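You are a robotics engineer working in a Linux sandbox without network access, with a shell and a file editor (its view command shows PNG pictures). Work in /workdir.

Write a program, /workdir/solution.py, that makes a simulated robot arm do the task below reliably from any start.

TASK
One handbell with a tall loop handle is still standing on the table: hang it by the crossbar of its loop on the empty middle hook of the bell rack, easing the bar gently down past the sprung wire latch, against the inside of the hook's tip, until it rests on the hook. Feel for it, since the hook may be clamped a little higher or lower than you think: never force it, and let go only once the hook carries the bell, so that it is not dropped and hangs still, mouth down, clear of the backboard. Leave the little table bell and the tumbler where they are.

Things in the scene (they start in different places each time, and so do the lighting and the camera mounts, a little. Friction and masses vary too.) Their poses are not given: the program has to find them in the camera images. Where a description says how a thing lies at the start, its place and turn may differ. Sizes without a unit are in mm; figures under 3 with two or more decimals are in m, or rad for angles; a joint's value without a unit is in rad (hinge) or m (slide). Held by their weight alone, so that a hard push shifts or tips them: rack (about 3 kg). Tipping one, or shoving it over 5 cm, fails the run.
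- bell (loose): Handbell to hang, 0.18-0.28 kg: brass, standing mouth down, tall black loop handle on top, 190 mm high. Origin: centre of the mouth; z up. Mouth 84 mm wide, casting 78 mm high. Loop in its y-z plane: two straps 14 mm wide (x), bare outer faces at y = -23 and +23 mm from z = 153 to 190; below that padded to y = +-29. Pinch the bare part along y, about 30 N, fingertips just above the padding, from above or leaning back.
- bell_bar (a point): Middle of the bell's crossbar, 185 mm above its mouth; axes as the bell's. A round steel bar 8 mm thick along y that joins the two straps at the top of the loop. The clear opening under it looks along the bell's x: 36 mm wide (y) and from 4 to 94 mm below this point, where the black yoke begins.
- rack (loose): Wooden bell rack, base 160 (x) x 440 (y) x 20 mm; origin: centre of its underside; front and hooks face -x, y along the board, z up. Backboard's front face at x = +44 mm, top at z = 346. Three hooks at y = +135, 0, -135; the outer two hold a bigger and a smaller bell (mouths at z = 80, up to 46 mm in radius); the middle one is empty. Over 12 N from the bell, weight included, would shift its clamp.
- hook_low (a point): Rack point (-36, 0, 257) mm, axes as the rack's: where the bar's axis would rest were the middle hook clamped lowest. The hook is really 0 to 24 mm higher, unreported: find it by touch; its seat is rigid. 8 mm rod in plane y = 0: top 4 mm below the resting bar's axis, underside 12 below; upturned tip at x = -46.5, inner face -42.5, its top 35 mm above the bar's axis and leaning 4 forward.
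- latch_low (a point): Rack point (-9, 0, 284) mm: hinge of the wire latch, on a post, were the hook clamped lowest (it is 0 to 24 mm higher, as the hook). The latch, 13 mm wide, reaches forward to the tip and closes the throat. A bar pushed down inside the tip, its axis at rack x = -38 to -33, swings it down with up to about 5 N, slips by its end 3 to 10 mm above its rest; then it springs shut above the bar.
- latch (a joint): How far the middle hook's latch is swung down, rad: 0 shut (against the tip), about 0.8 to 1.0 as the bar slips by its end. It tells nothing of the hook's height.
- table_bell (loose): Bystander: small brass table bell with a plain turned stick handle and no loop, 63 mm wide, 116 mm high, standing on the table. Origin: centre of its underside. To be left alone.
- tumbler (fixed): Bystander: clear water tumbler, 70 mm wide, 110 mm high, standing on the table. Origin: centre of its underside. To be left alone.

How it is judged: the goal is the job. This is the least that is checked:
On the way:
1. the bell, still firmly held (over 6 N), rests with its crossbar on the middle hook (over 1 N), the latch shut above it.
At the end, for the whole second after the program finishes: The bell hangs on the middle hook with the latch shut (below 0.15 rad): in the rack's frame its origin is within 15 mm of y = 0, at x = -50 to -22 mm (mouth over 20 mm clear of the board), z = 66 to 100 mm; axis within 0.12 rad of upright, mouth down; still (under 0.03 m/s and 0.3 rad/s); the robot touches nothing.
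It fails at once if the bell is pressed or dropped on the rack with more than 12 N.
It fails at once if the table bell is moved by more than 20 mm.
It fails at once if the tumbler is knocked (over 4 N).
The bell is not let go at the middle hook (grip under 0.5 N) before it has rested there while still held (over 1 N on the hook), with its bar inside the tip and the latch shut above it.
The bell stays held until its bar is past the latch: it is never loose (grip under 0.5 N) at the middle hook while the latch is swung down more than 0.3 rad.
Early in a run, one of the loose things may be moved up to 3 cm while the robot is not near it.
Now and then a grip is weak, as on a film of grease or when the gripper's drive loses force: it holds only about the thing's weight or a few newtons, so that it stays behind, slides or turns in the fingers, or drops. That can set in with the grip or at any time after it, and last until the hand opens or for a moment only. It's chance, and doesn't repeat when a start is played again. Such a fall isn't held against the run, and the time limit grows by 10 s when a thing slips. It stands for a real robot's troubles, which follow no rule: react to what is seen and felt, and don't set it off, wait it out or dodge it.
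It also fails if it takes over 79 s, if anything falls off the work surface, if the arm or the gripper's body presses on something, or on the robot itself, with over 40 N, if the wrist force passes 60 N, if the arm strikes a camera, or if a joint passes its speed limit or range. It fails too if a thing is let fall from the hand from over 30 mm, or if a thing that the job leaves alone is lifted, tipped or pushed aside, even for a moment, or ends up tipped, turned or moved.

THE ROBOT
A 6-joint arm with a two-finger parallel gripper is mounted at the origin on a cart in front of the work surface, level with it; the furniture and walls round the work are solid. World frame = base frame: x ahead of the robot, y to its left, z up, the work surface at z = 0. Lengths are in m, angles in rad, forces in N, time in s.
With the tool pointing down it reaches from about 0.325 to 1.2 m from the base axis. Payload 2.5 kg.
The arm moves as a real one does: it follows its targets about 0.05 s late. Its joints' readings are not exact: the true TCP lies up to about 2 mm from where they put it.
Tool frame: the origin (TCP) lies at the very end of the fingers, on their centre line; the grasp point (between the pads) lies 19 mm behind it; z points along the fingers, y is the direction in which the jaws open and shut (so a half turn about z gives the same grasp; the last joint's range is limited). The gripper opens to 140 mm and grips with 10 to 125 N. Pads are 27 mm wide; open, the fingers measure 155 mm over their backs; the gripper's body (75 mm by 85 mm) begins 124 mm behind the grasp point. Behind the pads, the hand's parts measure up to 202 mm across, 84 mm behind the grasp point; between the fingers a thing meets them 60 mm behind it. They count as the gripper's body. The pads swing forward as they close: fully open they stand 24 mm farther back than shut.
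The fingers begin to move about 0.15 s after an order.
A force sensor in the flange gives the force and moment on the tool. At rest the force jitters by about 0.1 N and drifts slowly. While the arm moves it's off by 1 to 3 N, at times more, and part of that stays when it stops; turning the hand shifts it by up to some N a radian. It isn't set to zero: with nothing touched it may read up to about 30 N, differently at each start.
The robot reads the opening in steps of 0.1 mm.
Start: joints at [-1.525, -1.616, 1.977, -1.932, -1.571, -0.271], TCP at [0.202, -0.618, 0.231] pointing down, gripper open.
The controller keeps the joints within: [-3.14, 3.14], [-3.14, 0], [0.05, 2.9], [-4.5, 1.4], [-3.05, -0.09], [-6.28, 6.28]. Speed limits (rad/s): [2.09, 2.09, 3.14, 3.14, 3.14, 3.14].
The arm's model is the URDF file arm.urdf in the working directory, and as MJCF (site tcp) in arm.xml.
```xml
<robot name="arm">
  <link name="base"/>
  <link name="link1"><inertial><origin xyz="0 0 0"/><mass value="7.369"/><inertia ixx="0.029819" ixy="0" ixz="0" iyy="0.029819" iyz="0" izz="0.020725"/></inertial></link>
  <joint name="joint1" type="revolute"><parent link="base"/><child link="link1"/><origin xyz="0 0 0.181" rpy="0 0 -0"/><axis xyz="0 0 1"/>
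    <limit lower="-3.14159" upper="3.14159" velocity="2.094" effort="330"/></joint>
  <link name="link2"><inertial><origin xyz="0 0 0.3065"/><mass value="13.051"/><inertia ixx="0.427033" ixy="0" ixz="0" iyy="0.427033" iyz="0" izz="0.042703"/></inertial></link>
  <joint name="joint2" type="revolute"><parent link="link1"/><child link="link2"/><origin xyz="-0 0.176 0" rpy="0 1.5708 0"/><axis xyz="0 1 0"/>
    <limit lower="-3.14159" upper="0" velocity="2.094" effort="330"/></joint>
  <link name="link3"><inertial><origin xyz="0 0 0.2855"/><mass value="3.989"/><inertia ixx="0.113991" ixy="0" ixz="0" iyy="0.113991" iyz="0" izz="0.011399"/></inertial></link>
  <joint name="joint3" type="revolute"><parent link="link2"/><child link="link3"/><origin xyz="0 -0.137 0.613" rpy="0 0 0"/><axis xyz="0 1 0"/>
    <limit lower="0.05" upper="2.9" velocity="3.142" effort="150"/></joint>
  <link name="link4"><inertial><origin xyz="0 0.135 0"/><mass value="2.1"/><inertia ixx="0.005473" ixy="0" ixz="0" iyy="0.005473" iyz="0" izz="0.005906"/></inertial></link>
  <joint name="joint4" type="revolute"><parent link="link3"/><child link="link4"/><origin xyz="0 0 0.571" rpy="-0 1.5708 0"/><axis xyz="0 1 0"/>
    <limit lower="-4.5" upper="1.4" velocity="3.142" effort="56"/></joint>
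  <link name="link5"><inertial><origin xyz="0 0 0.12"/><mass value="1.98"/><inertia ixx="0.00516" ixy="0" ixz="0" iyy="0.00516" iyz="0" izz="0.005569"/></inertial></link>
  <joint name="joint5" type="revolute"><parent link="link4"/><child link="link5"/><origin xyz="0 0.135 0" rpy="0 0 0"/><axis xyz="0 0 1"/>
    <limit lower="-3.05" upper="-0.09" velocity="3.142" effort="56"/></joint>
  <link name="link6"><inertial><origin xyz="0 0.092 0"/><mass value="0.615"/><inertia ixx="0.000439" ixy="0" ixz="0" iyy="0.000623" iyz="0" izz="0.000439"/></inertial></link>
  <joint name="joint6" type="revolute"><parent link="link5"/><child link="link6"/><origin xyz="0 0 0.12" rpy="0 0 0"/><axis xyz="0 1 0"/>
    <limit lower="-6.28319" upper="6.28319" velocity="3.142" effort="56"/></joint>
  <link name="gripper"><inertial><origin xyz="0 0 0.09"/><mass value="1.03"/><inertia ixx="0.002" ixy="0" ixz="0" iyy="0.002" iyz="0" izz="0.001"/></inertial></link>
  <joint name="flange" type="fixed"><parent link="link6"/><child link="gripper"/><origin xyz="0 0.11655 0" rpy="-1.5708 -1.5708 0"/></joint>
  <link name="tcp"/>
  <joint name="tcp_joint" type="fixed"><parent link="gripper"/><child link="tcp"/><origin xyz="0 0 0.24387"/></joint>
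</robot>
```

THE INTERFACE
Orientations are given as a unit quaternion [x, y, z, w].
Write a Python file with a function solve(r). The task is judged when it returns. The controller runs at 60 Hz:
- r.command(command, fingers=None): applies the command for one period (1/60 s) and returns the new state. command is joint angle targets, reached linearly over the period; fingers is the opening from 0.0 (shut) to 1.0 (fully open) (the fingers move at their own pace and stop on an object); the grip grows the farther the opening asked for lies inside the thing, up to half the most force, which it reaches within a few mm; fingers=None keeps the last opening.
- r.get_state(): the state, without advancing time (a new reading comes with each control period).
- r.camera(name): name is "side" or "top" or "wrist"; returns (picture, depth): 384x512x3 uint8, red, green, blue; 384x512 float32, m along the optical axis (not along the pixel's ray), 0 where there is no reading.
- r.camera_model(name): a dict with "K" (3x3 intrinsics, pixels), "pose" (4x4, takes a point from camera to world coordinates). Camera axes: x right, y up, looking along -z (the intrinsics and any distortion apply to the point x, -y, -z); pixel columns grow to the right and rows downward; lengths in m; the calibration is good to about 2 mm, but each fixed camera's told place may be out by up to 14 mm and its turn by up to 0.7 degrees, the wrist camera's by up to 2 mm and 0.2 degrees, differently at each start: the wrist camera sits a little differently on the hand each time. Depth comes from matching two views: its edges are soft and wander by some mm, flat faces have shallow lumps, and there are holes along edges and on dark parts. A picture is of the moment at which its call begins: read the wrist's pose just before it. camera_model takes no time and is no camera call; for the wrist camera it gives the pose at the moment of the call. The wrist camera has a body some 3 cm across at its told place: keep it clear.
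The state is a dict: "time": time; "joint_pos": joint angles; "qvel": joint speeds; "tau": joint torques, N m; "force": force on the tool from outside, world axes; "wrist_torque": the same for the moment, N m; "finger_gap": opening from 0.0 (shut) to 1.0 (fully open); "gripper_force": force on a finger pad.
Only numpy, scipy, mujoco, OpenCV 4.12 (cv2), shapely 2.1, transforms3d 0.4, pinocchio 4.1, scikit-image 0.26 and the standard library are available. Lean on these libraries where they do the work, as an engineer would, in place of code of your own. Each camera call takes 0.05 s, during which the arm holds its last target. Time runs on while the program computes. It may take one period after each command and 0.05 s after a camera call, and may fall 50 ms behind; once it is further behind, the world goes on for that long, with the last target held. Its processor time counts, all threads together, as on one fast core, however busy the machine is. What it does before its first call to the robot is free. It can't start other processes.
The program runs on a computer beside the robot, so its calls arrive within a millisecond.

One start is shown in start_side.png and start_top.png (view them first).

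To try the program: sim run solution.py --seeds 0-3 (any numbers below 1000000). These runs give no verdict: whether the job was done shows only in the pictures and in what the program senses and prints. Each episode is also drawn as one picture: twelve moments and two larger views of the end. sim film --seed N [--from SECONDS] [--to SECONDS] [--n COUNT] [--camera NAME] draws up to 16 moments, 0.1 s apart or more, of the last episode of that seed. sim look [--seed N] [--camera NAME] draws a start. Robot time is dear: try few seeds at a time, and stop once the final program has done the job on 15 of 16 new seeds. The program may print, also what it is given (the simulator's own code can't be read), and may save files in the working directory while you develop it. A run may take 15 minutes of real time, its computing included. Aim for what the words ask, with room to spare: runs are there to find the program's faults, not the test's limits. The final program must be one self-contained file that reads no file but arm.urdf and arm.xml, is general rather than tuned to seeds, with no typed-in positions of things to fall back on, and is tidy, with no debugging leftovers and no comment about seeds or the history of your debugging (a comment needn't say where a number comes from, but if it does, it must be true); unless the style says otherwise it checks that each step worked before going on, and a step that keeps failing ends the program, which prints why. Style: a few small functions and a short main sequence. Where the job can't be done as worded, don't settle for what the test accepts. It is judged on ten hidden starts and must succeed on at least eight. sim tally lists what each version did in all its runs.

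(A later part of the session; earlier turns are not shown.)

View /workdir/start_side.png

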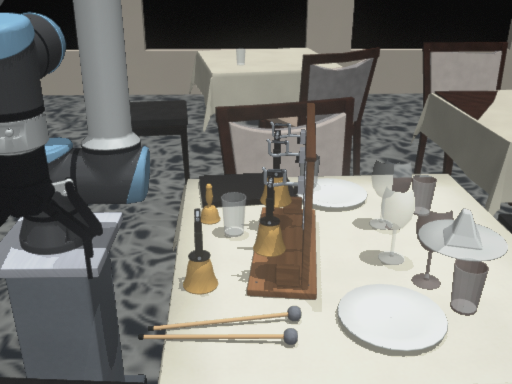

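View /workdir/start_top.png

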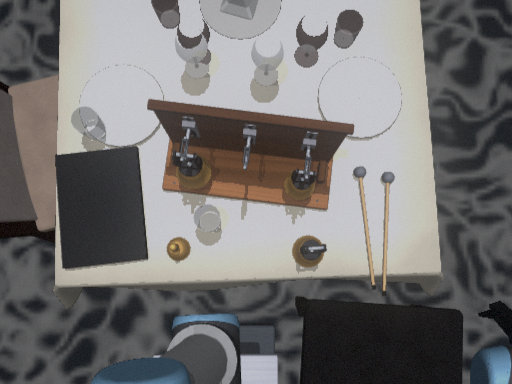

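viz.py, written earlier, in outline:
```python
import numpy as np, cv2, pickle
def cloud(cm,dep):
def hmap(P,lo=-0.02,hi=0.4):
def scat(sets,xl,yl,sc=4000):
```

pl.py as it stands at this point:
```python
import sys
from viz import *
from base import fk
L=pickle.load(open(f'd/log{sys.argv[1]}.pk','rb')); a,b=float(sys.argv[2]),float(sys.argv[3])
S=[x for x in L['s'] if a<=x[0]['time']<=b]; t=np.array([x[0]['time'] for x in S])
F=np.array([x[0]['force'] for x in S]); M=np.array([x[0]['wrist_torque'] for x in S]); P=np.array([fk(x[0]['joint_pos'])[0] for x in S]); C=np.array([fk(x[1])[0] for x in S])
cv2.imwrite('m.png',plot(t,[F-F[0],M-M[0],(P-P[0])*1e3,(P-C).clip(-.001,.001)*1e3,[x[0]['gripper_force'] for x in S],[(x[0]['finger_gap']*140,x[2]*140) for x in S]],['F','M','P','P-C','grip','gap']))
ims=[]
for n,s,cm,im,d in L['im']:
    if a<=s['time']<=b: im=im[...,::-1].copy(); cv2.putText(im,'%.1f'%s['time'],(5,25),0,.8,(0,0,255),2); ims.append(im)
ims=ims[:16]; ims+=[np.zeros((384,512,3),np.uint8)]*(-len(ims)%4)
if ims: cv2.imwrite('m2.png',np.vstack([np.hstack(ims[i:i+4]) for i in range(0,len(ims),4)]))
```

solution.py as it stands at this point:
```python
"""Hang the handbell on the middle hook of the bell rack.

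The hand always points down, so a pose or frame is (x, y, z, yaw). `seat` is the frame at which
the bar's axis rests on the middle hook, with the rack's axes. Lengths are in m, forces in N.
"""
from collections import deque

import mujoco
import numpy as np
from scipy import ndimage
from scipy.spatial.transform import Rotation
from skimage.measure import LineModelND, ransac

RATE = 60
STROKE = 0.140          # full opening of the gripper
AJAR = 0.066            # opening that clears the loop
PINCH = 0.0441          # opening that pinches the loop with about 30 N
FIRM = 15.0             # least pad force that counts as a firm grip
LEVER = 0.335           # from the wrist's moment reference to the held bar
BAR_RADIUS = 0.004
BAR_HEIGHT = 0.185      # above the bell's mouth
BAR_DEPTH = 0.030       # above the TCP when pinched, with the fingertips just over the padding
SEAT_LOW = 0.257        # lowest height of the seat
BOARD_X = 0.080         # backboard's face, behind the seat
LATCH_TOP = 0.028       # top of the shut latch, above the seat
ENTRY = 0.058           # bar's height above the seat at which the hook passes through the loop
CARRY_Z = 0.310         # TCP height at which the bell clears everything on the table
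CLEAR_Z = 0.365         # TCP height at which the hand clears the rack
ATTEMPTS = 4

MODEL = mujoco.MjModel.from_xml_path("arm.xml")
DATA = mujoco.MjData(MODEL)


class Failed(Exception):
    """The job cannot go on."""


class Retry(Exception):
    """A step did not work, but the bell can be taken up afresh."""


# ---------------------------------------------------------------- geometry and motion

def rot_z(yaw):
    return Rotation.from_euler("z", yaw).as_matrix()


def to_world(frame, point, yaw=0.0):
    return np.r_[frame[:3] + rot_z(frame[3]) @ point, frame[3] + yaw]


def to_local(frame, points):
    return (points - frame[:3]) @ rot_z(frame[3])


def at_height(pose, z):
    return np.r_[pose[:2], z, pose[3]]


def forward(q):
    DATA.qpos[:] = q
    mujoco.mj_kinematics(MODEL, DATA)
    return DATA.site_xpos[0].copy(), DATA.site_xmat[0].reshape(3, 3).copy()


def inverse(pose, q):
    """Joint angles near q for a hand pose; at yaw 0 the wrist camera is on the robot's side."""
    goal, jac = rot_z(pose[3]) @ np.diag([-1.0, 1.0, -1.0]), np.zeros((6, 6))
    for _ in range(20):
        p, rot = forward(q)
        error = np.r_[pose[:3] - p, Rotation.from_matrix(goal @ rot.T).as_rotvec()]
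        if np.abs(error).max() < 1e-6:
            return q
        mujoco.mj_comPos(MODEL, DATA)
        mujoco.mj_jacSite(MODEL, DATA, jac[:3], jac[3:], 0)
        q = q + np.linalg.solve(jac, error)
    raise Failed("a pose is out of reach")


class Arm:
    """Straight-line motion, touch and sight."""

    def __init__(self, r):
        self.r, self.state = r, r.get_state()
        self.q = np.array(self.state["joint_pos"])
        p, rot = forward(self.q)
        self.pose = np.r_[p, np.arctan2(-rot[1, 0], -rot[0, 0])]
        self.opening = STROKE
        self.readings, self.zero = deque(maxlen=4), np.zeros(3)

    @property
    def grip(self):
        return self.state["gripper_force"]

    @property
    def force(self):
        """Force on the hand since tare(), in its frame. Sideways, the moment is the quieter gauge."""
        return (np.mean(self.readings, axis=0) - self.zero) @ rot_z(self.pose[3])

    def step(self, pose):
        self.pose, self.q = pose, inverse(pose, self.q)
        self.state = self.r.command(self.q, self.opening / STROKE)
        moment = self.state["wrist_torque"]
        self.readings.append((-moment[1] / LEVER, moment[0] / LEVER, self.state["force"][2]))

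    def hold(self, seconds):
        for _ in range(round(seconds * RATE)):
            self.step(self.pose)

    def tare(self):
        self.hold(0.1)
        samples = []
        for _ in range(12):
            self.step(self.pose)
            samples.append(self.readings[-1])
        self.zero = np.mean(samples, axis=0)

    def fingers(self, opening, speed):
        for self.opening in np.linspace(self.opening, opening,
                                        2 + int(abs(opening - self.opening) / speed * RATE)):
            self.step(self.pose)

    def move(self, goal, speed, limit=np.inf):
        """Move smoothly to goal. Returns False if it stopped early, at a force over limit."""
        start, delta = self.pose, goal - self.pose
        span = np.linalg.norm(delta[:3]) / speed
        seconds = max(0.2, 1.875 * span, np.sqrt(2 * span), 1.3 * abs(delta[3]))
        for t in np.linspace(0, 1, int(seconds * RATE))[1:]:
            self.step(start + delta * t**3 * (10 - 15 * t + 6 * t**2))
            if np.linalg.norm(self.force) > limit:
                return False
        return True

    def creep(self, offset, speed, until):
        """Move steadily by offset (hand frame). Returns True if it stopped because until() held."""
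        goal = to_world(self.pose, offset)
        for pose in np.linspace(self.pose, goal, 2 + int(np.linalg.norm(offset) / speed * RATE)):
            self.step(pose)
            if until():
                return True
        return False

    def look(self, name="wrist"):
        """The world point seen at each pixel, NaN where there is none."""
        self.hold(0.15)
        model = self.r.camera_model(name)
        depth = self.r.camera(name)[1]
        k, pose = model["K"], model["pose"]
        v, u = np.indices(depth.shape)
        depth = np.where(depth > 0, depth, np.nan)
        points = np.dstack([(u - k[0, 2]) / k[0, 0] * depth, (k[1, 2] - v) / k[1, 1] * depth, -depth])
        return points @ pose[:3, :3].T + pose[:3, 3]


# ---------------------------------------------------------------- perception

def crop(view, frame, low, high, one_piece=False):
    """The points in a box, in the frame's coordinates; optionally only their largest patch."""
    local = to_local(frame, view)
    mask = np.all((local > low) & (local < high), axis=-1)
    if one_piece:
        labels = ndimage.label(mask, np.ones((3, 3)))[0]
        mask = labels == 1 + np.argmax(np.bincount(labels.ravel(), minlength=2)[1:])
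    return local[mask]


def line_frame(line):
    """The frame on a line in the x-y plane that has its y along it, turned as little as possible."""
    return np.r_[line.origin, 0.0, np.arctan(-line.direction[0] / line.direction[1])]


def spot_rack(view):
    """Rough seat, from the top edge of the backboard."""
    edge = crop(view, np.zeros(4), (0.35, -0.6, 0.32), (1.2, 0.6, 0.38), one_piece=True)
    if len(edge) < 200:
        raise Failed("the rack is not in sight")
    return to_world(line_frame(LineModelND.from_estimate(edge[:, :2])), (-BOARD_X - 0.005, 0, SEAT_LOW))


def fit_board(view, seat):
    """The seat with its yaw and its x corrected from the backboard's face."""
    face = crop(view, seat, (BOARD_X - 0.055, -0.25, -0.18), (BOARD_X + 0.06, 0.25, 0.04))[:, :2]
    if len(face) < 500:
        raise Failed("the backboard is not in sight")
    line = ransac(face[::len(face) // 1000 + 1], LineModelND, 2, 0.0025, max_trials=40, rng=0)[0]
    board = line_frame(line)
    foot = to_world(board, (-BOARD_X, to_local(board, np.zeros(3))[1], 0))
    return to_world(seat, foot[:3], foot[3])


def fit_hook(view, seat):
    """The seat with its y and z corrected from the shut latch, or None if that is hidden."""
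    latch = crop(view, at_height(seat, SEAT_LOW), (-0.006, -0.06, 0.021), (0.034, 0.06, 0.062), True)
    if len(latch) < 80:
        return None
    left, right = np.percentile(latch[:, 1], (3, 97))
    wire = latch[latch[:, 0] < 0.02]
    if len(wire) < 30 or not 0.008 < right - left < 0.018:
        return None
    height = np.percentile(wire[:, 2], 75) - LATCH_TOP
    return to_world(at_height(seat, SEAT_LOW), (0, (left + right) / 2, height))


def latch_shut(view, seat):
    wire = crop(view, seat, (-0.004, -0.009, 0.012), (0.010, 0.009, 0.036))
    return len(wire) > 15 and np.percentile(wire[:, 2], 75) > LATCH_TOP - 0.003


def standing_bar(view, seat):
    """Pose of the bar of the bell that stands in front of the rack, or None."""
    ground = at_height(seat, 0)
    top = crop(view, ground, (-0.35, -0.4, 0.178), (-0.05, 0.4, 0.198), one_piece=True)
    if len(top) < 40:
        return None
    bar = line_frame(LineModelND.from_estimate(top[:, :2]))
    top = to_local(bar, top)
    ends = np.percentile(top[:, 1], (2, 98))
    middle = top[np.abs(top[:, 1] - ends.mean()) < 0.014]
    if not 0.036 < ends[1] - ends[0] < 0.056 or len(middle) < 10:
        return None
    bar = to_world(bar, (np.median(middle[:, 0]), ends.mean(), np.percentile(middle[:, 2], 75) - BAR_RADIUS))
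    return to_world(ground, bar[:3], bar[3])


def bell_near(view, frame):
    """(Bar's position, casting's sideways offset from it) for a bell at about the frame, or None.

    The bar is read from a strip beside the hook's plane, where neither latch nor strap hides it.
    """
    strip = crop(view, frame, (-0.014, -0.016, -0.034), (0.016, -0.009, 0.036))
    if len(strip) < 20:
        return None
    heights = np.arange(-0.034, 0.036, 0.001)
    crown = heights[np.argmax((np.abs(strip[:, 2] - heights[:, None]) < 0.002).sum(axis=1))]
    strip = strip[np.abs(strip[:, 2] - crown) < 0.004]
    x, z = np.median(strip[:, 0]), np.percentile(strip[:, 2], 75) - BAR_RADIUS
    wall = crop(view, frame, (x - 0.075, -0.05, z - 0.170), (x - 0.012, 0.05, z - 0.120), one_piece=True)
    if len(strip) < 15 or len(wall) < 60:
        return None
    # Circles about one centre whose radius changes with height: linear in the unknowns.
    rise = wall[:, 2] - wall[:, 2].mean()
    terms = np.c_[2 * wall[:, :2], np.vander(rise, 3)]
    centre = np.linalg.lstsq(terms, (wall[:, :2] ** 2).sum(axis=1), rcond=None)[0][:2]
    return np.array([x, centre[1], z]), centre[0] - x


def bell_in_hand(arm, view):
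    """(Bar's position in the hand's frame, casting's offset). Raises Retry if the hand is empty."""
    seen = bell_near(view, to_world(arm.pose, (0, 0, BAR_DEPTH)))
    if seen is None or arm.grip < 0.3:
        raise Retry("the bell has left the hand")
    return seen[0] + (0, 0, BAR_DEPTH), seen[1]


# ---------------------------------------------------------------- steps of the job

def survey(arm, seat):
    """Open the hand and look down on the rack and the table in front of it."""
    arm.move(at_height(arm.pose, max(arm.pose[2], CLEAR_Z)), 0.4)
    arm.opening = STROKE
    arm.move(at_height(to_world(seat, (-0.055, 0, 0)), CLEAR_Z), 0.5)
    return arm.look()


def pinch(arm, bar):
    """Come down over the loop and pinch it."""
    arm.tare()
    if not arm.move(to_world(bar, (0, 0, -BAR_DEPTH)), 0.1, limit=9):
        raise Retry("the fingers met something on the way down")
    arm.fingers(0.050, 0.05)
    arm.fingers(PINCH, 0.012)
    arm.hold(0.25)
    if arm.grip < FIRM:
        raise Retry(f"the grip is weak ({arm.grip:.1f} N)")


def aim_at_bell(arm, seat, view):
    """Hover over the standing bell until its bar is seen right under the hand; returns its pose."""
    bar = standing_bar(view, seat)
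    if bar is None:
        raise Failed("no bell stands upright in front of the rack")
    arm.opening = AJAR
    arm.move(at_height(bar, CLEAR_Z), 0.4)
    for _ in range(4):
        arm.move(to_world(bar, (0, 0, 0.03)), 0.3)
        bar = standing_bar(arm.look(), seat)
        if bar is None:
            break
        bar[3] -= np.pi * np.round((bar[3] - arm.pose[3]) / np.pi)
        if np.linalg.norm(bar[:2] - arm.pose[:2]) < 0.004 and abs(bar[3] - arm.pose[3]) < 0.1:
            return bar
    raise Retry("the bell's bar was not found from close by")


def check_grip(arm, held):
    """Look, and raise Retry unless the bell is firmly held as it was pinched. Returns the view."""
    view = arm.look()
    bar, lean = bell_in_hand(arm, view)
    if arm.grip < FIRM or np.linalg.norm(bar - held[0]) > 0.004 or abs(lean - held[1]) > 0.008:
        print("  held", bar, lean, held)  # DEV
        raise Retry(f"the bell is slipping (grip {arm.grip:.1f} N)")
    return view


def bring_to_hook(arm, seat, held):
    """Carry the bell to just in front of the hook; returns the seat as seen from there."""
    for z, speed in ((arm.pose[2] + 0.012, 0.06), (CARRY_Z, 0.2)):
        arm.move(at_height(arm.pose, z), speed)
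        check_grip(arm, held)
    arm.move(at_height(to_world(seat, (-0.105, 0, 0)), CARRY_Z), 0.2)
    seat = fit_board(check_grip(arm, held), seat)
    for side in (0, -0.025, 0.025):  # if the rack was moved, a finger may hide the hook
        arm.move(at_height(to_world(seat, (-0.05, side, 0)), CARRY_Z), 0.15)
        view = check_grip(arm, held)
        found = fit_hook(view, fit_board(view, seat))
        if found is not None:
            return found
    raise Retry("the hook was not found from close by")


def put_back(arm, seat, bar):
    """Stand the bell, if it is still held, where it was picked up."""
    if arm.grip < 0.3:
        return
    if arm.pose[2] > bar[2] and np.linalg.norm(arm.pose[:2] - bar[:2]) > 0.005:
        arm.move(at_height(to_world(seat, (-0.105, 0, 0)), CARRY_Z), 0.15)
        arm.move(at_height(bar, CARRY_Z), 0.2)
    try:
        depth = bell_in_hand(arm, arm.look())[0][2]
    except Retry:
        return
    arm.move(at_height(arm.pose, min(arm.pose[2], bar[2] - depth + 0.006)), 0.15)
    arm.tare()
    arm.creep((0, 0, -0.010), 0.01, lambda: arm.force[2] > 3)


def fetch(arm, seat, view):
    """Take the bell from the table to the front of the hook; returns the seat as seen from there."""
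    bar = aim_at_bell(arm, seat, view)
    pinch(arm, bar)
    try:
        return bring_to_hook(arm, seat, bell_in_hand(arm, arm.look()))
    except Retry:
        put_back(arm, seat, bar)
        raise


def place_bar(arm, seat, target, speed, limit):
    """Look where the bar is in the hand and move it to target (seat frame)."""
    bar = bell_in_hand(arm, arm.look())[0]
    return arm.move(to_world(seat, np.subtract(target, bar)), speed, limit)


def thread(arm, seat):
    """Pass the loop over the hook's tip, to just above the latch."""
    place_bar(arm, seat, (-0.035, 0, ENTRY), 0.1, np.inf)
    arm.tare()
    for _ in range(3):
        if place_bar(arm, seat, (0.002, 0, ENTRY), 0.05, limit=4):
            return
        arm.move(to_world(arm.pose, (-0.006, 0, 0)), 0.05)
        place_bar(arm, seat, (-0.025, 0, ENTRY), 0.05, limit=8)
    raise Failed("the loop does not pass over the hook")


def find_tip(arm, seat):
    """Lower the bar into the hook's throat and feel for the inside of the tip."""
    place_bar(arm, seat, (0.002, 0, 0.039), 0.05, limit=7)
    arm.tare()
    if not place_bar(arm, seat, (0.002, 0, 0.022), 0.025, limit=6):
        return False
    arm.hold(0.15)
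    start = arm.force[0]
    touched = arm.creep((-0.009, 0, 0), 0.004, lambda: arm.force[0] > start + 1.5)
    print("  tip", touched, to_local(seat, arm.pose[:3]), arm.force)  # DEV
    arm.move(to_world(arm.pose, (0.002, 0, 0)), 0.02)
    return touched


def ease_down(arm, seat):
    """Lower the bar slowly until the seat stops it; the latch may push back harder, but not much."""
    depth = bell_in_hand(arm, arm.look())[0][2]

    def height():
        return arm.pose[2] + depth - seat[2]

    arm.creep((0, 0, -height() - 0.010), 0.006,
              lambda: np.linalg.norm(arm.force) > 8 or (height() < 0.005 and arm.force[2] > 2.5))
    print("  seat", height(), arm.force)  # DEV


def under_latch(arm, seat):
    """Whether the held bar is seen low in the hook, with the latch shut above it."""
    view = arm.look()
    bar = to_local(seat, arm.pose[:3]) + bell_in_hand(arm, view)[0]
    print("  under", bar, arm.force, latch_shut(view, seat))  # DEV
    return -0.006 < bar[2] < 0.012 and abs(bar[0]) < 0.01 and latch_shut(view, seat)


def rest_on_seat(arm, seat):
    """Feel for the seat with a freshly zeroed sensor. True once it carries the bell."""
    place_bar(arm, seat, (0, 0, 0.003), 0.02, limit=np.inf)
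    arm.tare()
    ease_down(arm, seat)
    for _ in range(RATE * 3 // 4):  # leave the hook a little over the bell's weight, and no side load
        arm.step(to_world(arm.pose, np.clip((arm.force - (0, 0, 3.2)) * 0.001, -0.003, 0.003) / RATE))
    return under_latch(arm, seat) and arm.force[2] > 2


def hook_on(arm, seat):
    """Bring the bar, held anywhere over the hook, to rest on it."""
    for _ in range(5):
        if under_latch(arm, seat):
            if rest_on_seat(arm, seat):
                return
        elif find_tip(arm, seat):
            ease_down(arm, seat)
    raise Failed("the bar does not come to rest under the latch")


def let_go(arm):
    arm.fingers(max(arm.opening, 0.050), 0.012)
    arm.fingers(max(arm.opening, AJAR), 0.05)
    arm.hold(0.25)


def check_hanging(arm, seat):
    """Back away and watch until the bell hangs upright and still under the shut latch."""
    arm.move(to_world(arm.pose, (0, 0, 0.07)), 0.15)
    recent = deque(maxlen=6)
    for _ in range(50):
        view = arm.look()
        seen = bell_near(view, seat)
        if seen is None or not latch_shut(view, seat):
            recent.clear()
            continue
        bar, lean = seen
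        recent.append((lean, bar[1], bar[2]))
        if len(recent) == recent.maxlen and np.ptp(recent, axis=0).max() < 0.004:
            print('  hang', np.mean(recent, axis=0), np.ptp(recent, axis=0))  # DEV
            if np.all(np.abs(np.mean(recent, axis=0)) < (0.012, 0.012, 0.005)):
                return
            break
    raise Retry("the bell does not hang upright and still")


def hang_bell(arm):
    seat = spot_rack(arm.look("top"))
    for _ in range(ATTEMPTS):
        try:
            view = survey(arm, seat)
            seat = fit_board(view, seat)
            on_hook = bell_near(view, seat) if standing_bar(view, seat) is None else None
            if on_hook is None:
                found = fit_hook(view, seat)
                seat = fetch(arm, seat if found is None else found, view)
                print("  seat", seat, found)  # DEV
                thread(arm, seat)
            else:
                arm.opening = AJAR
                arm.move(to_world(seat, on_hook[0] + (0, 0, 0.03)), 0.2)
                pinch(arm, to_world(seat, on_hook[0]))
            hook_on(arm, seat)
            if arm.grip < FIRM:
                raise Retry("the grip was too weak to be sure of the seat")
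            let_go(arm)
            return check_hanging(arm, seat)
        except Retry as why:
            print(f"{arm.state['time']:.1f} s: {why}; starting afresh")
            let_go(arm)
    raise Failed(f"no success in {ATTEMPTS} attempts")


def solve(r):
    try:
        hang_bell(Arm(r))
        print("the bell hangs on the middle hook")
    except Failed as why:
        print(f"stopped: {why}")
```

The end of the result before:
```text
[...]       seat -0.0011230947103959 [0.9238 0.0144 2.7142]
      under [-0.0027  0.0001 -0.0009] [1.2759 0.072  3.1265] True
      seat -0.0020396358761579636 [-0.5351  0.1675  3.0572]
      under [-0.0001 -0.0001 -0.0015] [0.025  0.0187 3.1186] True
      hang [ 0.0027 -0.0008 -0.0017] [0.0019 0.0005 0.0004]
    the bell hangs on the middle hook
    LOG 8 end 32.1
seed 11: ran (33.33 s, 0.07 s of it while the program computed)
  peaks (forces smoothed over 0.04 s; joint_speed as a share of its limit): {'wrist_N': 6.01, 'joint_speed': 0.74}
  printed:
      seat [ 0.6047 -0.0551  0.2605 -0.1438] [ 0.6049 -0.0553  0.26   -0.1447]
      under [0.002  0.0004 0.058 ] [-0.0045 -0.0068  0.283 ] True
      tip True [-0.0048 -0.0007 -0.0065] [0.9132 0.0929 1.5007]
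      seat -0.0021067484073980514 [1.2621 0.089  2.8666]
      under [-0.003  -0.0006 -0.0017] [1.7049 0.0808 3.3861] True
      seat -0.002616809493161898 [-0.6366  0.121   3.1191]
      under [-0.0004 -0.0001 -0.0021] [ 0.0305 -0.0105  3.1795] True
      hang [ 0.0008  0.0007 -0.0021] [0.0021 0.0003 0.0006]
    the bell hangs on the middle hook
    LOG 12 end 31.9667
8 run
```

```bash
cd /workdir; cat > e.py <<'E'
from viz import *
from solution import *
import sys
np.set_printoptions(precision=4,suppress=True,linewidth=200)
L=pickle.load(open(f'd/log{sys.argv[1]}.pk','rb'))
for n,s,cm,im,d in L['im'][1:]:
    V=cloud(cm,d); p,R=forward(s['joint_pos']); pose=np.r_[p,np.arctan2(-R[1,0],-R[0,0])]
    print(round(s['time'],1),pose,round(s['gripper_force'],1),bell_near(V,to_world(pose,(0,0,.03))))
E
python e.py 11 | head -20; sim film --seed 7 --from 8 --to 28 --n 16
```

```text
3.6 [ 0.5824 -0.0852  0.365   0.0877] 0.0 None
6.5 [ 0.448   0.0845  0.2147 -1.2669] 0.0 None
6.9 [ 0.4447  0.0878  0.2154 -1.2726] 0.0 None
9.6 [ 0.4448  0.0876  0.1555 -1.2661] 29.3 (array([-0.0009, -0.0013, -0.0006]), np.float64(0.001943277230957904))
10.4 [ 0.4444  0.0877  0.1671 -1.2661] 29.1 (array([-0.001 , -0.0009, -0.0006]), np.float64(0.0014687725327500283))
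11.9 [ 0.4445  0.0877  0.3098 -1.2661] 29.1 (array([-0.0012, -0.0009, -0.001 ]), np.float64(0.0025472056401919015))
14.0 [ 0.5561 -0.0786  0.3097  0.0811] 28.8 (array([-0.0009, -0.0015, -0.0013]), np.float64(0.004417236026101834))
15.0 [ 0.6107 -0.074   0.3097  0.0775] 28.0 (array([-0.001 , -0.0009, -0.0033]), np.float64(0.01069439689668464))
17.9 [ 0.4445  0.0877  0.3098 -1.2661] 26.7 (array([-0.0009, -0.0014, -0.0067]), np.float64(-0.013600011075906691))
24.4 [ 0.6068 -0.0829  0.365   0.0811] 0.0 None
27.3 [ 0.4414  0.0993  0.2141 -1.2448] 0.0 None
27.7 [ 0.4381  0.1026  0.2154 -1.2584] 0.0 None
30.4 [ 0.4383  0.1026  0.1556 -1.227 ] 31.0 (array([-0.0015, -0.0006, -0.0008]), np.float64(0.002475127147157386))
31.2 [ 0.4378  0.1026  0.1671 -1.227 ] 30.9 (array([-0.0013, -0.0008, -0.0007]), np.float64(0.0027434972710097716))
32.7 [ 0.4379  0.1026  0.3098 -1.227 ] 30.9 (array([-0.0013, -0.0009, -0.001 ]), np.float64(0.002804186445011783))
34.9 [ 0.556  -0.079   0.3097  0.081 ] 30.9 (array([-0.0012, -0.0007, -0.0006]), np.float64(0.00294358457137026))
35.9 [ 0.6108 -0.0744  0.3097  0.0768] 30.9 (array([-0.0012, -0.0005, -0.0009]), np.float64(0.002185317121610307))
36.1 [ 0.6108 -0.0744  0.3097  0.0768] 30.9 (array([-0.0013, -0.0005, -0.0009]), np.float64(0.003689027837051872))
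37.2 [ 0.6265 -0.0729  0.3088  0.08  ] 30.9 (array([-0.0013, -0.0004, -0.0009]), np.float64(0.003736745020387262))
38.7 [ 0.6635 -0.07    0.3089  0.08  ] 30.9 (array([-0.0013, -0.0009, -0.0008]), np.float64(0.002862714617690505))
picture: /workdir/pics/part_0_7.png
```

View /workdir/pics/part_0_7.png

```bash
cd /workdir; python pl.py 11 9 23
```

View /workdir/m.png

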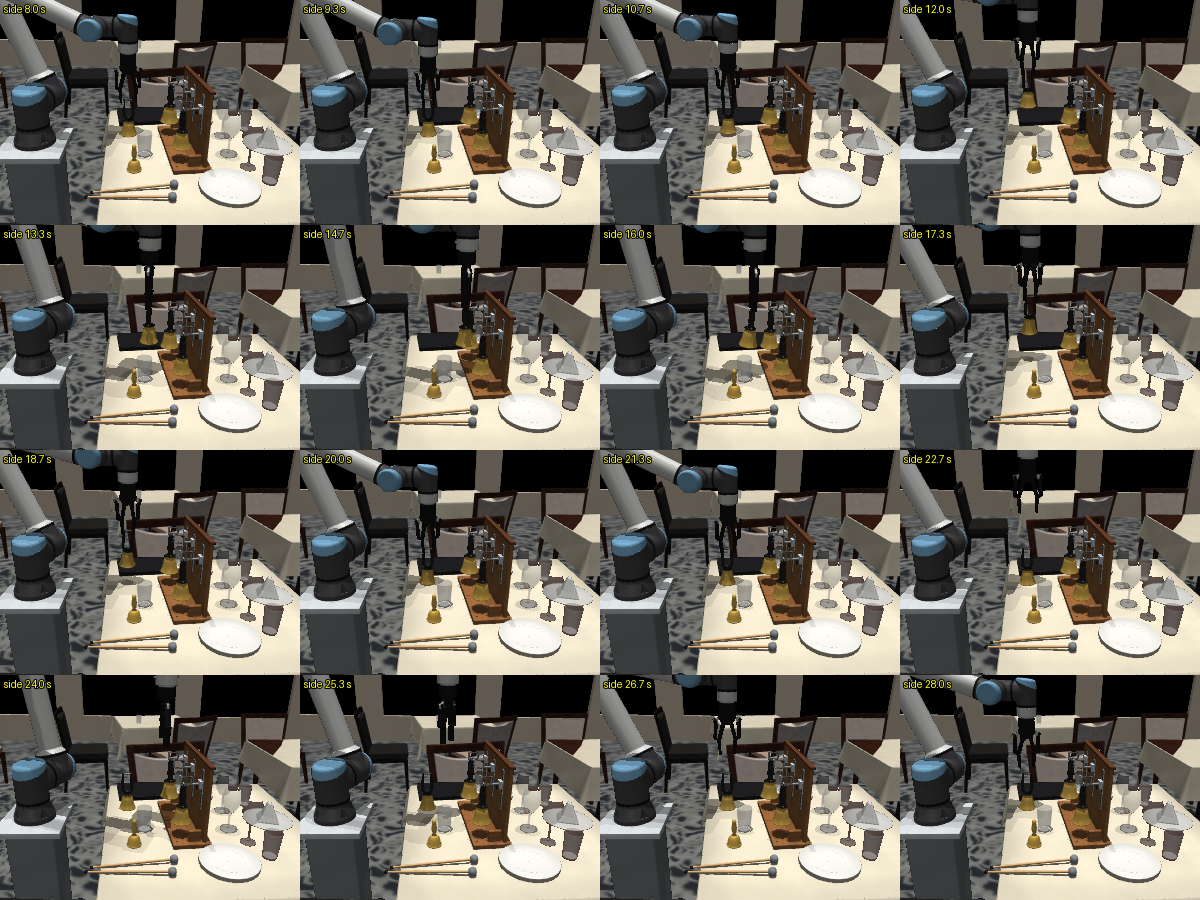

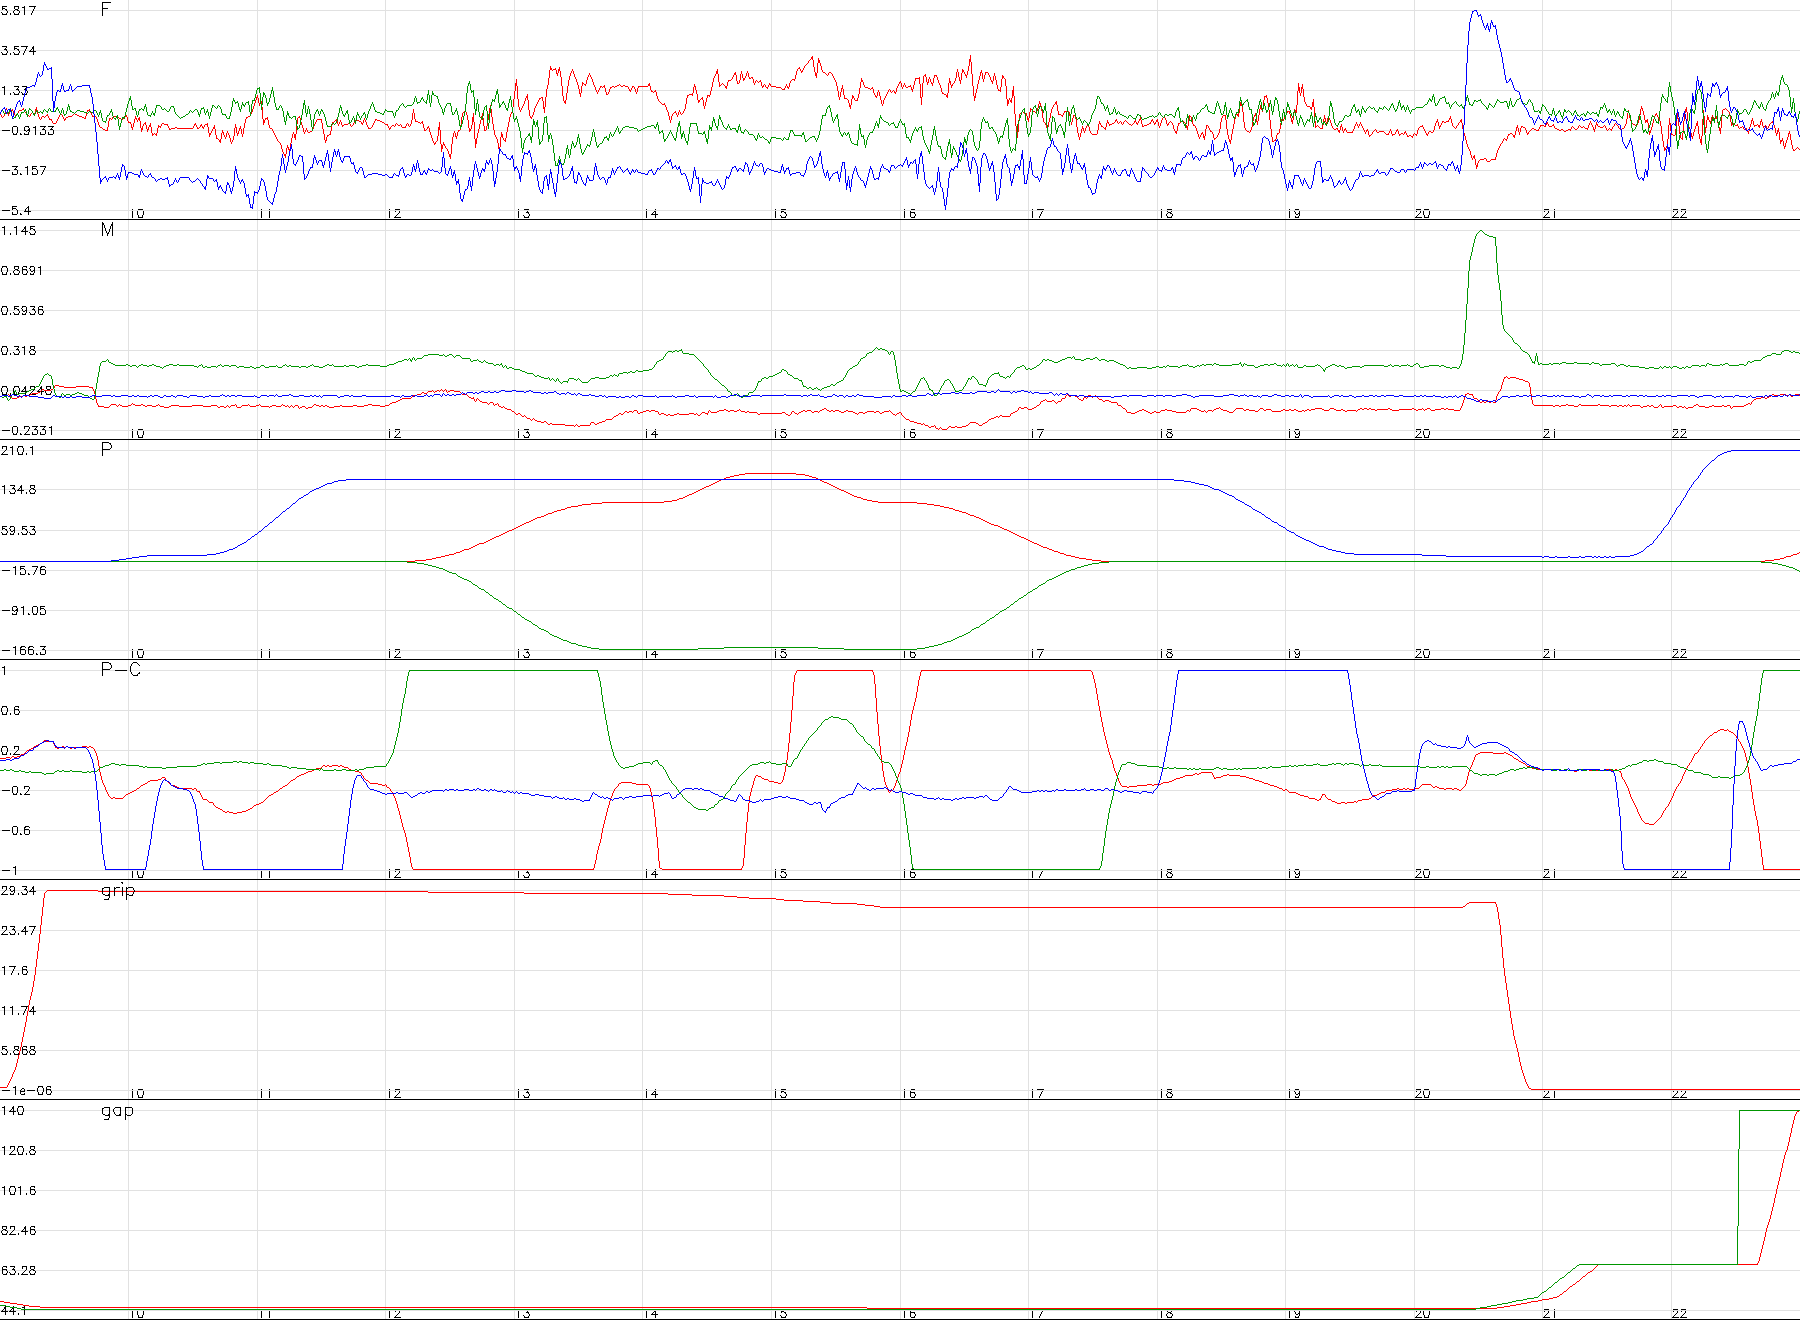

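```bash
cd /workdir; python - <<'E'
import pickle
L=pickle.load(open('d/log12.pk','rb'))
print([(round(s['finger_gap']*140,1),round(s['gripper_force'],1),round(f*140,1)) for s,q,f in L['s'] if s['time']>25 and 0<s['gripper_force']<28])
s=open('solution.py').read()
s=s.replace('''        depth = bell_in_hand(arm, arm.look())[0][2]
    except Retry:
        return
    arm.move(at_height(arm.pose, min(arm.pose[2], bar[2] - depth + 0.006)), 0.15)
    arm.tare()
    arm.creep((0, 0, -0.010), 0.01, lambda: arm.force[2] > 3)
''','''        held, lean = bell_in_hand(arm, arm.look())
    except Retry:
        return
    above = to_world(bar, (-held[0] - lean, 0, 0.010 - held[2]))
    arm.move(at_height(above, min(arm.pose[2], above[2])), 0.15)
    arm.tare()
    arm.creep((0, 0, -0.014), 0.01, lambda: arm.force[2] > 2.5)
''')
s=s.replace('''def let_go(arm):
    arm.fingers(max(arm.opening, 0.050), 0.012)
    arm.fingers(max(arm.opening, AJAR), 0.05)
''','''def let_go(arm):
    """Open the hand, slowly through the last few newtons so that the pads damp any swing."""
    for opening, speed in ((0.0465, 0.012), (0.0485, 0.002), (AJAR, 0.05)):
        arm.fingers(max(arm.opening, opening), speed)
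''')
open('solution.py','w').write(s)
E
cat > inj.py <<'E'

_step = Arm.step
F = {'mode': None, 'until': 0, 'done': False, 'at': None}
def step(self, pose):
    o = self.opening
    if F['at'] is not None and self.state['time'] > F['at']:
        F['at'] = None; F['mode'] = MODE; F['until'] = self.state['time'] + 0.5; print('INJECT', MODE, self.state['time'])
    if F['mode'] == 'weak':
        if o > 0.05: F['mode'] = None
        else: self.opening = max(o, WEAK)
    if F['mode'] == 'drop' and self.state['time'] < F['until']: self.opening = 0.049
    _step(self, pose); self.opening = o
Arm.step = step
_f = globals()[WHERE]
def hooked(arm, *a):
    if not F['done']: F['done'] = True; F['at'] = arm.state['time'] + DELAY
    return _f(arm, *a)
globals()[WHERE] = hooked
_fetch = fetch
def fetch(arm, seat, view): return _fetch(arm, to_world(seat, OFF), view)
E
mk(){ (cat solution.py; echo "MODE,WHERE,DELAY,OFF,WEAK=$2"; cat inj.py wrap.py) > $1; }
mk t1.py "'weak','find_tip',0.3,(0,0.03,0),0.0472"; mk t2.py "'drop','find_tip',0.0,(0.021,-0.021,0),0"; mk t3.py "'drop','bring_to_hook',3.2,(0,0,0),0"
sim run t1.py --seeds 12; sim run t2.py --seeds 13; sim run t3.py --seeds 14
```

```text
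[(45.3, 27.2, np.float64(46.9)), (45.4, 23.2, np.float64(47.0)), (45.6, 19.4, np.float64(47.2)), (45.7, 16.3, np.float64(47.4)), (46.0, 14.0, np.float64(47.6)), (46.1, 11.9, np.float64(47.8)), (46.2, 9.8, np.float64(48.0)), (46.4, 7.9, np.float64(48.2)), (46.6, 6.2, np.float64(48.4)), (46.8, 4.7, np.float64(48.6)), (47.1, 3.3, np.float64(48.8)), (47.2, 2.3, np.float64(49.0)), (47.3, 1.4, np.float64(49.2)), (47.6, 0.8, np.float64(49.4)), (47.7, 0.3, np.float64(49.6)), (48.0, 0.0, np.float64(49.8))]
seed 12: ran (46.11 s, 0.07 s of it while the program computed)
  peaks (forces smoothed over 0.04 s; joint_speed as a share of its limit): {'wrist_N': 4.36, 'joint_speed': 0.73}
  printed:
      seat [ 0.6133 -0.0404  0.2609  0.0547] [ 0.6135 -0.041   0.2602  0.0553]
      under [0.0023 0.     0.0579] [-0.0444 -0.0001  0.3338] True
    INJECT weak 18.2167
      tip True [-0.0043  0.0003 -0.0072] [1.2342 0.1222 0.9888]
      seat -0.0008225071877434598 [1.2798 0.1178 2.6012]
      under [-0.0033 -0.0004 -0.0008] [1.5511 0.1553 2.8085] True
      seat -0.002353775190078289 [-0.4113  0.1704  2.629 ]
      under [-0.0007 -0.0001 -0.0016] [ 0.0754 -0.0103  3.2147] True
    30.4 s: the grip was too weak to be sure of the seat; starting afresh
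      under [-0.0007 -0.0045 -0.0018] [-0.5826  0.8076  2.0958] True
      seat -0.0019187119969196198 [-0.568   0.1002  2.7999]
      under [ 0.0002  0.0002 -0.0015] [-0.0293 -0.0161  3.2863] True
      hang [ 0.     -0.0001 -0.0023] [0.0018 0.0005 0.0005]
    the bell hangs on the middle hook
    LOG 13 end 44.7333
seed 12 drawn, picture: /workdir/pics/film_16_12.png
1 run
seed 13: ran (33.6 s)
  peaks (forces smoothed over 0.04 s; joint_speed as a share of its limit): {'wrist_N': 4.59, 'joint_speed': 0.73}
  printed:
      seat [ 0.6148 -0.0583  0.2765  0.0304] [ 0.6151 -0.0589  0.2761  0.0312]
      under [ 0.002  -0.0001  0.0576] [0.0261 0.0127 0.5296] True
    INJECT drop 16.7833
    18.3 s: the bell has left the hand; starting afresh
      under [ 0.0019 -0.0003 -0.0021] [-0.5343 -0.0633  1.5225] True
      seat -0.0023201085504658825 [-0.4514  0.0238  2.8798]
      under [-0.0002  0.0002 -0.0018] [0.0438 0.075  3.2358] True
      hang [ 0.0013 -0.0002 -0.0015] [0.0014 0.0008 0.0006]
    the bell hangs on the middle hook
    LOG 14 end 32.3
seed 13 drawn, picture: /workdir/pics/film_17_13.png
1 run
seed 14: ran (45.6 s, 0.07 s of it while the program computed)
  peaks (forces smoothed over 0.04 s; joint_speed as a share of its limit): {'wrist_N': 5.86, 'joint_speed': 0.74}
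  printed:
    10.9 s: the bell has left the hand; starting afresh
    INJECT drop 11.8333
      seat [ 0.6259 -0.0885  0.2775 -0.101 ] [ 0.6258 -0.0896  0.2769 -0.0992]
      under [0.0019 0.0001 0.0582] [-0.0213 -0.0086  0.3255] True
      tip True [-0.0046  0.0001 -0.0066] [0.8351 0.0218 1.933 ]
      seat -0.001421062377596094 [1.1695 0.0497 2.5451]
      under [-0.0026 -0.0003 -0.0012] [1.5132 0.0775 3.0615] True
      seat -0.0022172880436049924 [-0.3868  0.0958  2.5713]
      under [ 0.0002 -0.     -0.0018] [-0.0028 -0.04    3.1208] True
      hang [ 0.0014 -0.0007 -0.0016] [0.0021 0.0006 0.0004]
    the bell hangs on the middle hook
    LOG 15 end 44.2333
seed 14 drawn, picture: /workdir/pics/film_18_14.png
1 run
```

```bash
cd /workdir; python e.py 15 | head -9; sim run t3.py --seeds 14-16 | grep -v "under\|  seat\|tip"
```

```text
3.7 [ 0.5809 -0.079   0.365  -0.0905] 0.0 None
5.9 [0.446  0.0889 0.2149 0.0041] 0.0 None
8.6 [0.4428 0.0899 0.1555 0.0108] 29.8 (array([-0.0009, -0.    , -0.0006]), np.float64(0.002631959221012105))
9.4 [0.4424 0.0899 0.1671 0.0108] 29.0 (array([-0.0006, -0.    , -0.0011]), np.float64(0.0026125655431440695))
10.9 [0.4425 0.0898 0.31   0.0108] 0.0 None
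14.4 [ 0.5718 -0.0778  0.3649 -0.0991] 0.0 None
16.6 [0.4405 0.0887 0.2149 0.0267] 0.0 None
19.3 [0.4372 0.0896 0.1555 0.033 ] 29.7 (array([-0.0001, -0.0004, -0.0005]), np.float64(0.0019067487141215618))
20.1 [0.4367 0.0896 0.167  0.033 ] 29.6 (array([-0.0002, -0.0004, -0.0008]), np.float64(0.0016909219622313124))
seed 14: ran (45.33 s, 0.08 s of it while the program computed)
  peaks (forces smoothed over 0.04 s; joint_speed as a share of its limit): {'wrist_N': 6.08, 'joint_speed': 0.74}
  printed:
    INJECT drop 11.8333
    12.8 s: the bell has left the hand; starting afresh
      hang [ 0.0017 -0.0005 -0.0014] [0.0011 0.0005 0.0003]
    the bell hangs on the middle hook
    LOG 17 end 43.95
seed 15: ran (45.09 s, 0.07 s of it while the program computed)
  peaks (forces smoothed over 0.04 s; joint_speed as a share of its limit): {'wrist_N': 5.61, 'joint_speed': 0.72}
  printed:
    INJECT drop 11.7667
    12.6 s: the bell has left the hand; starting afresh
      hang [ 0.0019 -0.0008 -0.0018] [0.002  0.0004 0.0003]
    the bell hangs on the middle hook
    LOG 18 end 43.7167
seed 16: ran (17.28 s)
  peaks (forces smoothed over 0.04 s; joint_speed as a share of its limit): {'wrist_N': 3.71, 'joint_speed': 0.72}
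  printed:
    INJECT drop 12.2
    12.9 s: the bell has left the hand; starting afresh
    stopped: no bell stands upright in front of the rack
    LOG 16 end 15.9833
seed 14 drawn, picture: /workdir/pics/film_21_14.png
seed 15 drawn, picture: /workdir/pics/film_21_15.png
seed 16 drawn, picture: /workdir/pics/film_21_16.png
3 run
```

View /workdir/pics/film_21_16.png

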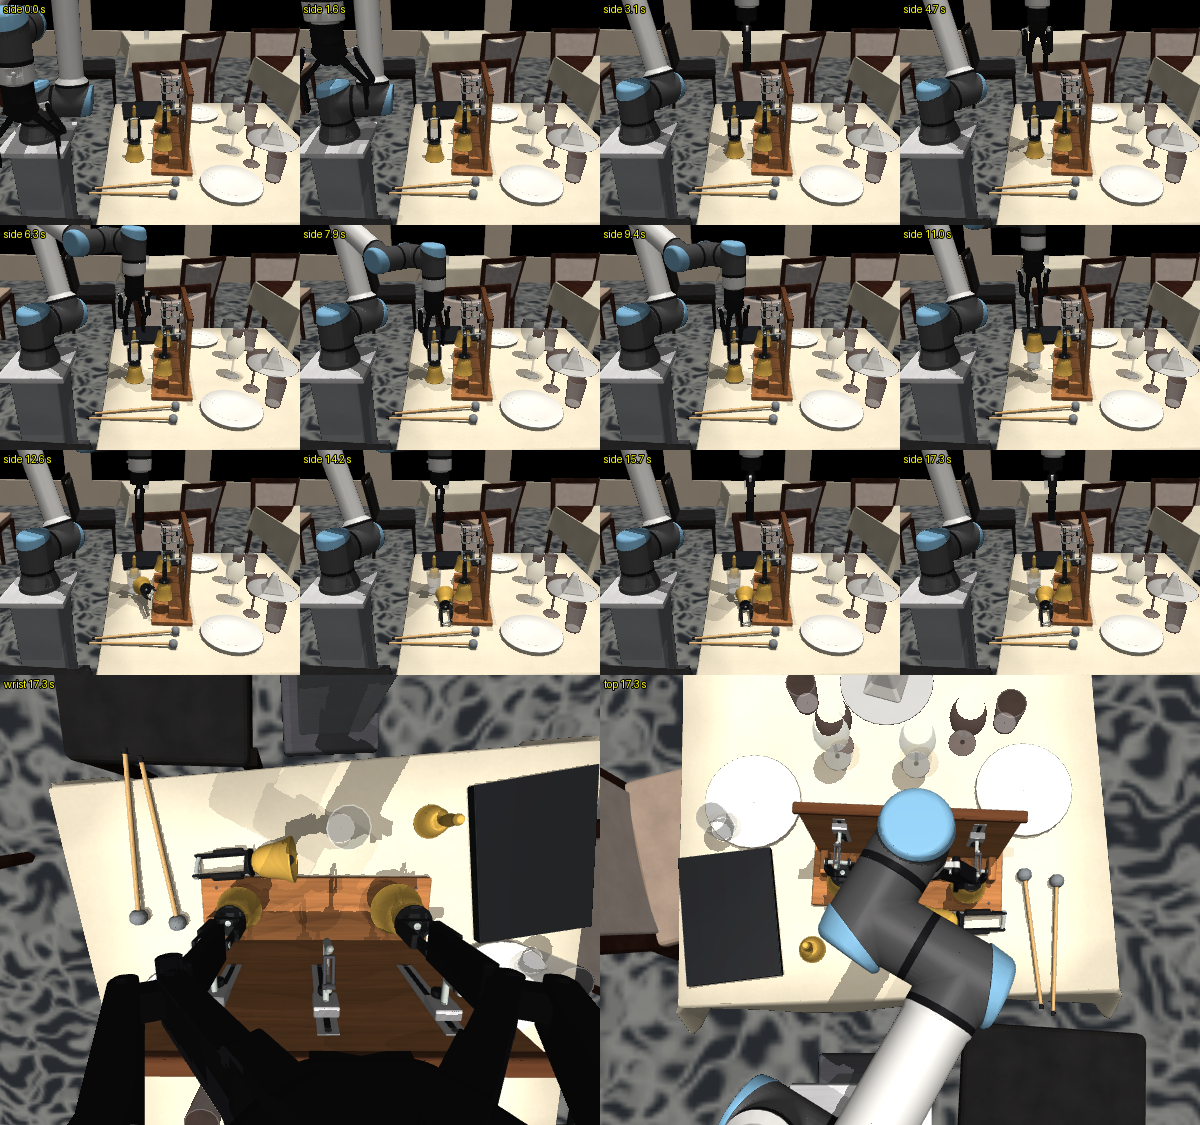

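```bash
cd /workdir; python - <<'E'
s=open('solution.py').read()
def rep(a,b):
    global s
    assert a in s,a
    s=s.replace(a,b)
rep('''(x - 0.012, 0.05, z - 0.120), one_piece=True)
    if len(strip) < 15 or len(wall) < 60:
        return None
''','''(x + 0.03, 0.05, z - 0.120), one_piece=True)
    if len(strip) < 15 or len(wall) < 60:
        return None
    wall = wall[wall[:, 0] < np.percentile(wall[:, 0], 2) + 0.028]  # the side that faces the camera
''')
rep('''    if seen is None or arm.grip < 0.3:
        raise Retry("the bell has left the hand")
''','''    if seen is None:
        arm.hold(0.2)
        seen = bell_near(arm.look(), to_world(arm.pose, (0, 0, BAR_DEPTH)))
    if arm.grip < EMPTY:
        raise Retry("the bell has left the hand")
    if seen is None:
        raise Failed("the bell is held but cannot be made out in the hand")
''')
rep("    if arm.grip < 0.3:","    if arm.grip < EMPTY:")
rep("LEVER =","EMPTY = 0.3             # pad force below which nothing is held\nLEVER =")
rep('''    for _ in range(4):
        arm.move(to_world(bar, (0, 0, 0.03)), 0.3)
''','''    arm.tare()
    for _ in range(4):
        if not arm.move(to_world(bar, (0, 0, 0.03)), 0.2, limit=12):
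            raise Retry("the hand met something above the bell")
''')
rep('''        return True

    def creep''','''        return True

    def creep''')
rep("(0.034, 0.06, 0.062), True)","(0.034, 0.06, 0.062),\n                 one_piece=True)")
rep("0.1, np.inf)","0.1, limit=np.inf)")
open('solution.py','w').write(s)
E
cat > f.py <<'E'
from viz import *
import solution
from solution import *
np.set_printoptions(precision=4,suppress=True,linewidth=200)
cnt=[]; _c=solution.crop
def c(*a,**k):
    o=_c(*a,**k); cnt.append(len(o)); return o
solution.crop=c
for i in range(1,19):
    L=pickle.load(open(f'd/log{i}.pk','rb')); o=[];n_=[];miss=0
    for n,s,cm,im,d in L['im'][1:]:
        if s['gripper_force']<1: continue
        V=cloud(cm,d); p,R=forward(s['joint_pos']); pose=np.r_[p,np.arctan2(-R[1,0],-R[0,0])]
        cnt.clear(); b=bell_near(V,to_world(pose,(0,0,.03)))
        if b is None: miss+=1
        else: o.append(np.r_[b[0],b[1]]); n_.append(list(cnt))
    print(i,miss,len(o),np.mean(o,0),np.ptp(o,axis=0),np.min(n_,0))
E
python f.py
```

```text
1 0 12 [-0.0001  0.0004 -0.0007  0.0012] [0.0005 0.0002 0.0005 0.0017] [ 79 829]
2 0 12 [-0.001  -0.0005 -0.0007  0.0019] [0.0005 0.0003 0.0005 0.0014] [ 78 814]
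3 0 12 [-0.0004 -0.0018 -0.0003  0.0017] [0.0007 0.0006 0.0005 0.0009] [ 76 822]
4 0 12 [-0.0003 -0.001  -0.0007  0.0022] [0.0005 0.0004 0.0004 0.001 ] [ 80 806]
5 0 15 [-0.0005 -0.0001 -0.0007  0.0016] [0.0004 0.0004 0.0004 0.0009] [ 86 817]
6 0 15 [-0.0004  0.0002 -0.0007  0.0016] [0.0006 0.0004 0.0003 0.0011] [ 83 815]
7 0 15 [-0.0006 -0.0005 -0.0013  0.0009] [0.0004 0.0005 0.0005 0.0012] [ 83 834]
8 0 15 [-0.0007 -0.0009 -0.0002  0.0022] [0.0008 0.0004 0.0003 0.0019] [ 84 815]
9 0 15 [-0.0007 -0.0014 -0.0008  0.0017] [0.0008 0.0006 0.0004 0.0012] [ 84 812]
10 0 15 [-0.0004  0.0005 -0.0008  0.001 ] [0.0005 0.0005 0.0005 0.0012] [ 88 819]
11 0 21 [-0.0012 -0.0008 -0.0012  0.0022] [0.0006 0.0011 0.0062 0.025 ] [ 76 712]
12 0 15 [-0.0005  0.0004 -0.0013  0.0019] [0.0005 0.0006 0.0004 0.0012] [ 81 832]
13 0 20 [-0.0005 -0.0008 -0.0004  0.0009] [0.0013 0.0028 0.001  0.0156] [ 79 790]
14 0 13 [-0.0002  0.0009 -0.0009  0.003 ] [0.0009 0.0004 0.0005 0.0026] [ 85 818]
15 0 17 [-0.0003 -0.0002 -0.0008  0.002 ] [0.0009 0.0005 0.0006 0.0016] [ 83 812]
16 0 3 [-0.0006 -0.0004 -0.0007  0.0011] [0.0004 0.0002 0.0002 0.0004] [ 84 845]
17 0 18 [-0.0008 -0.0001 -0.0008  0.0021] [0.0004 0.0005 0.0003 0.0011] [ 84 816]
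18 0 18 [-0.0008 -0.0009 -0.0002  0.0022] [0.0009 0.0003 0.0004 0.0015] [ 72 804]
```

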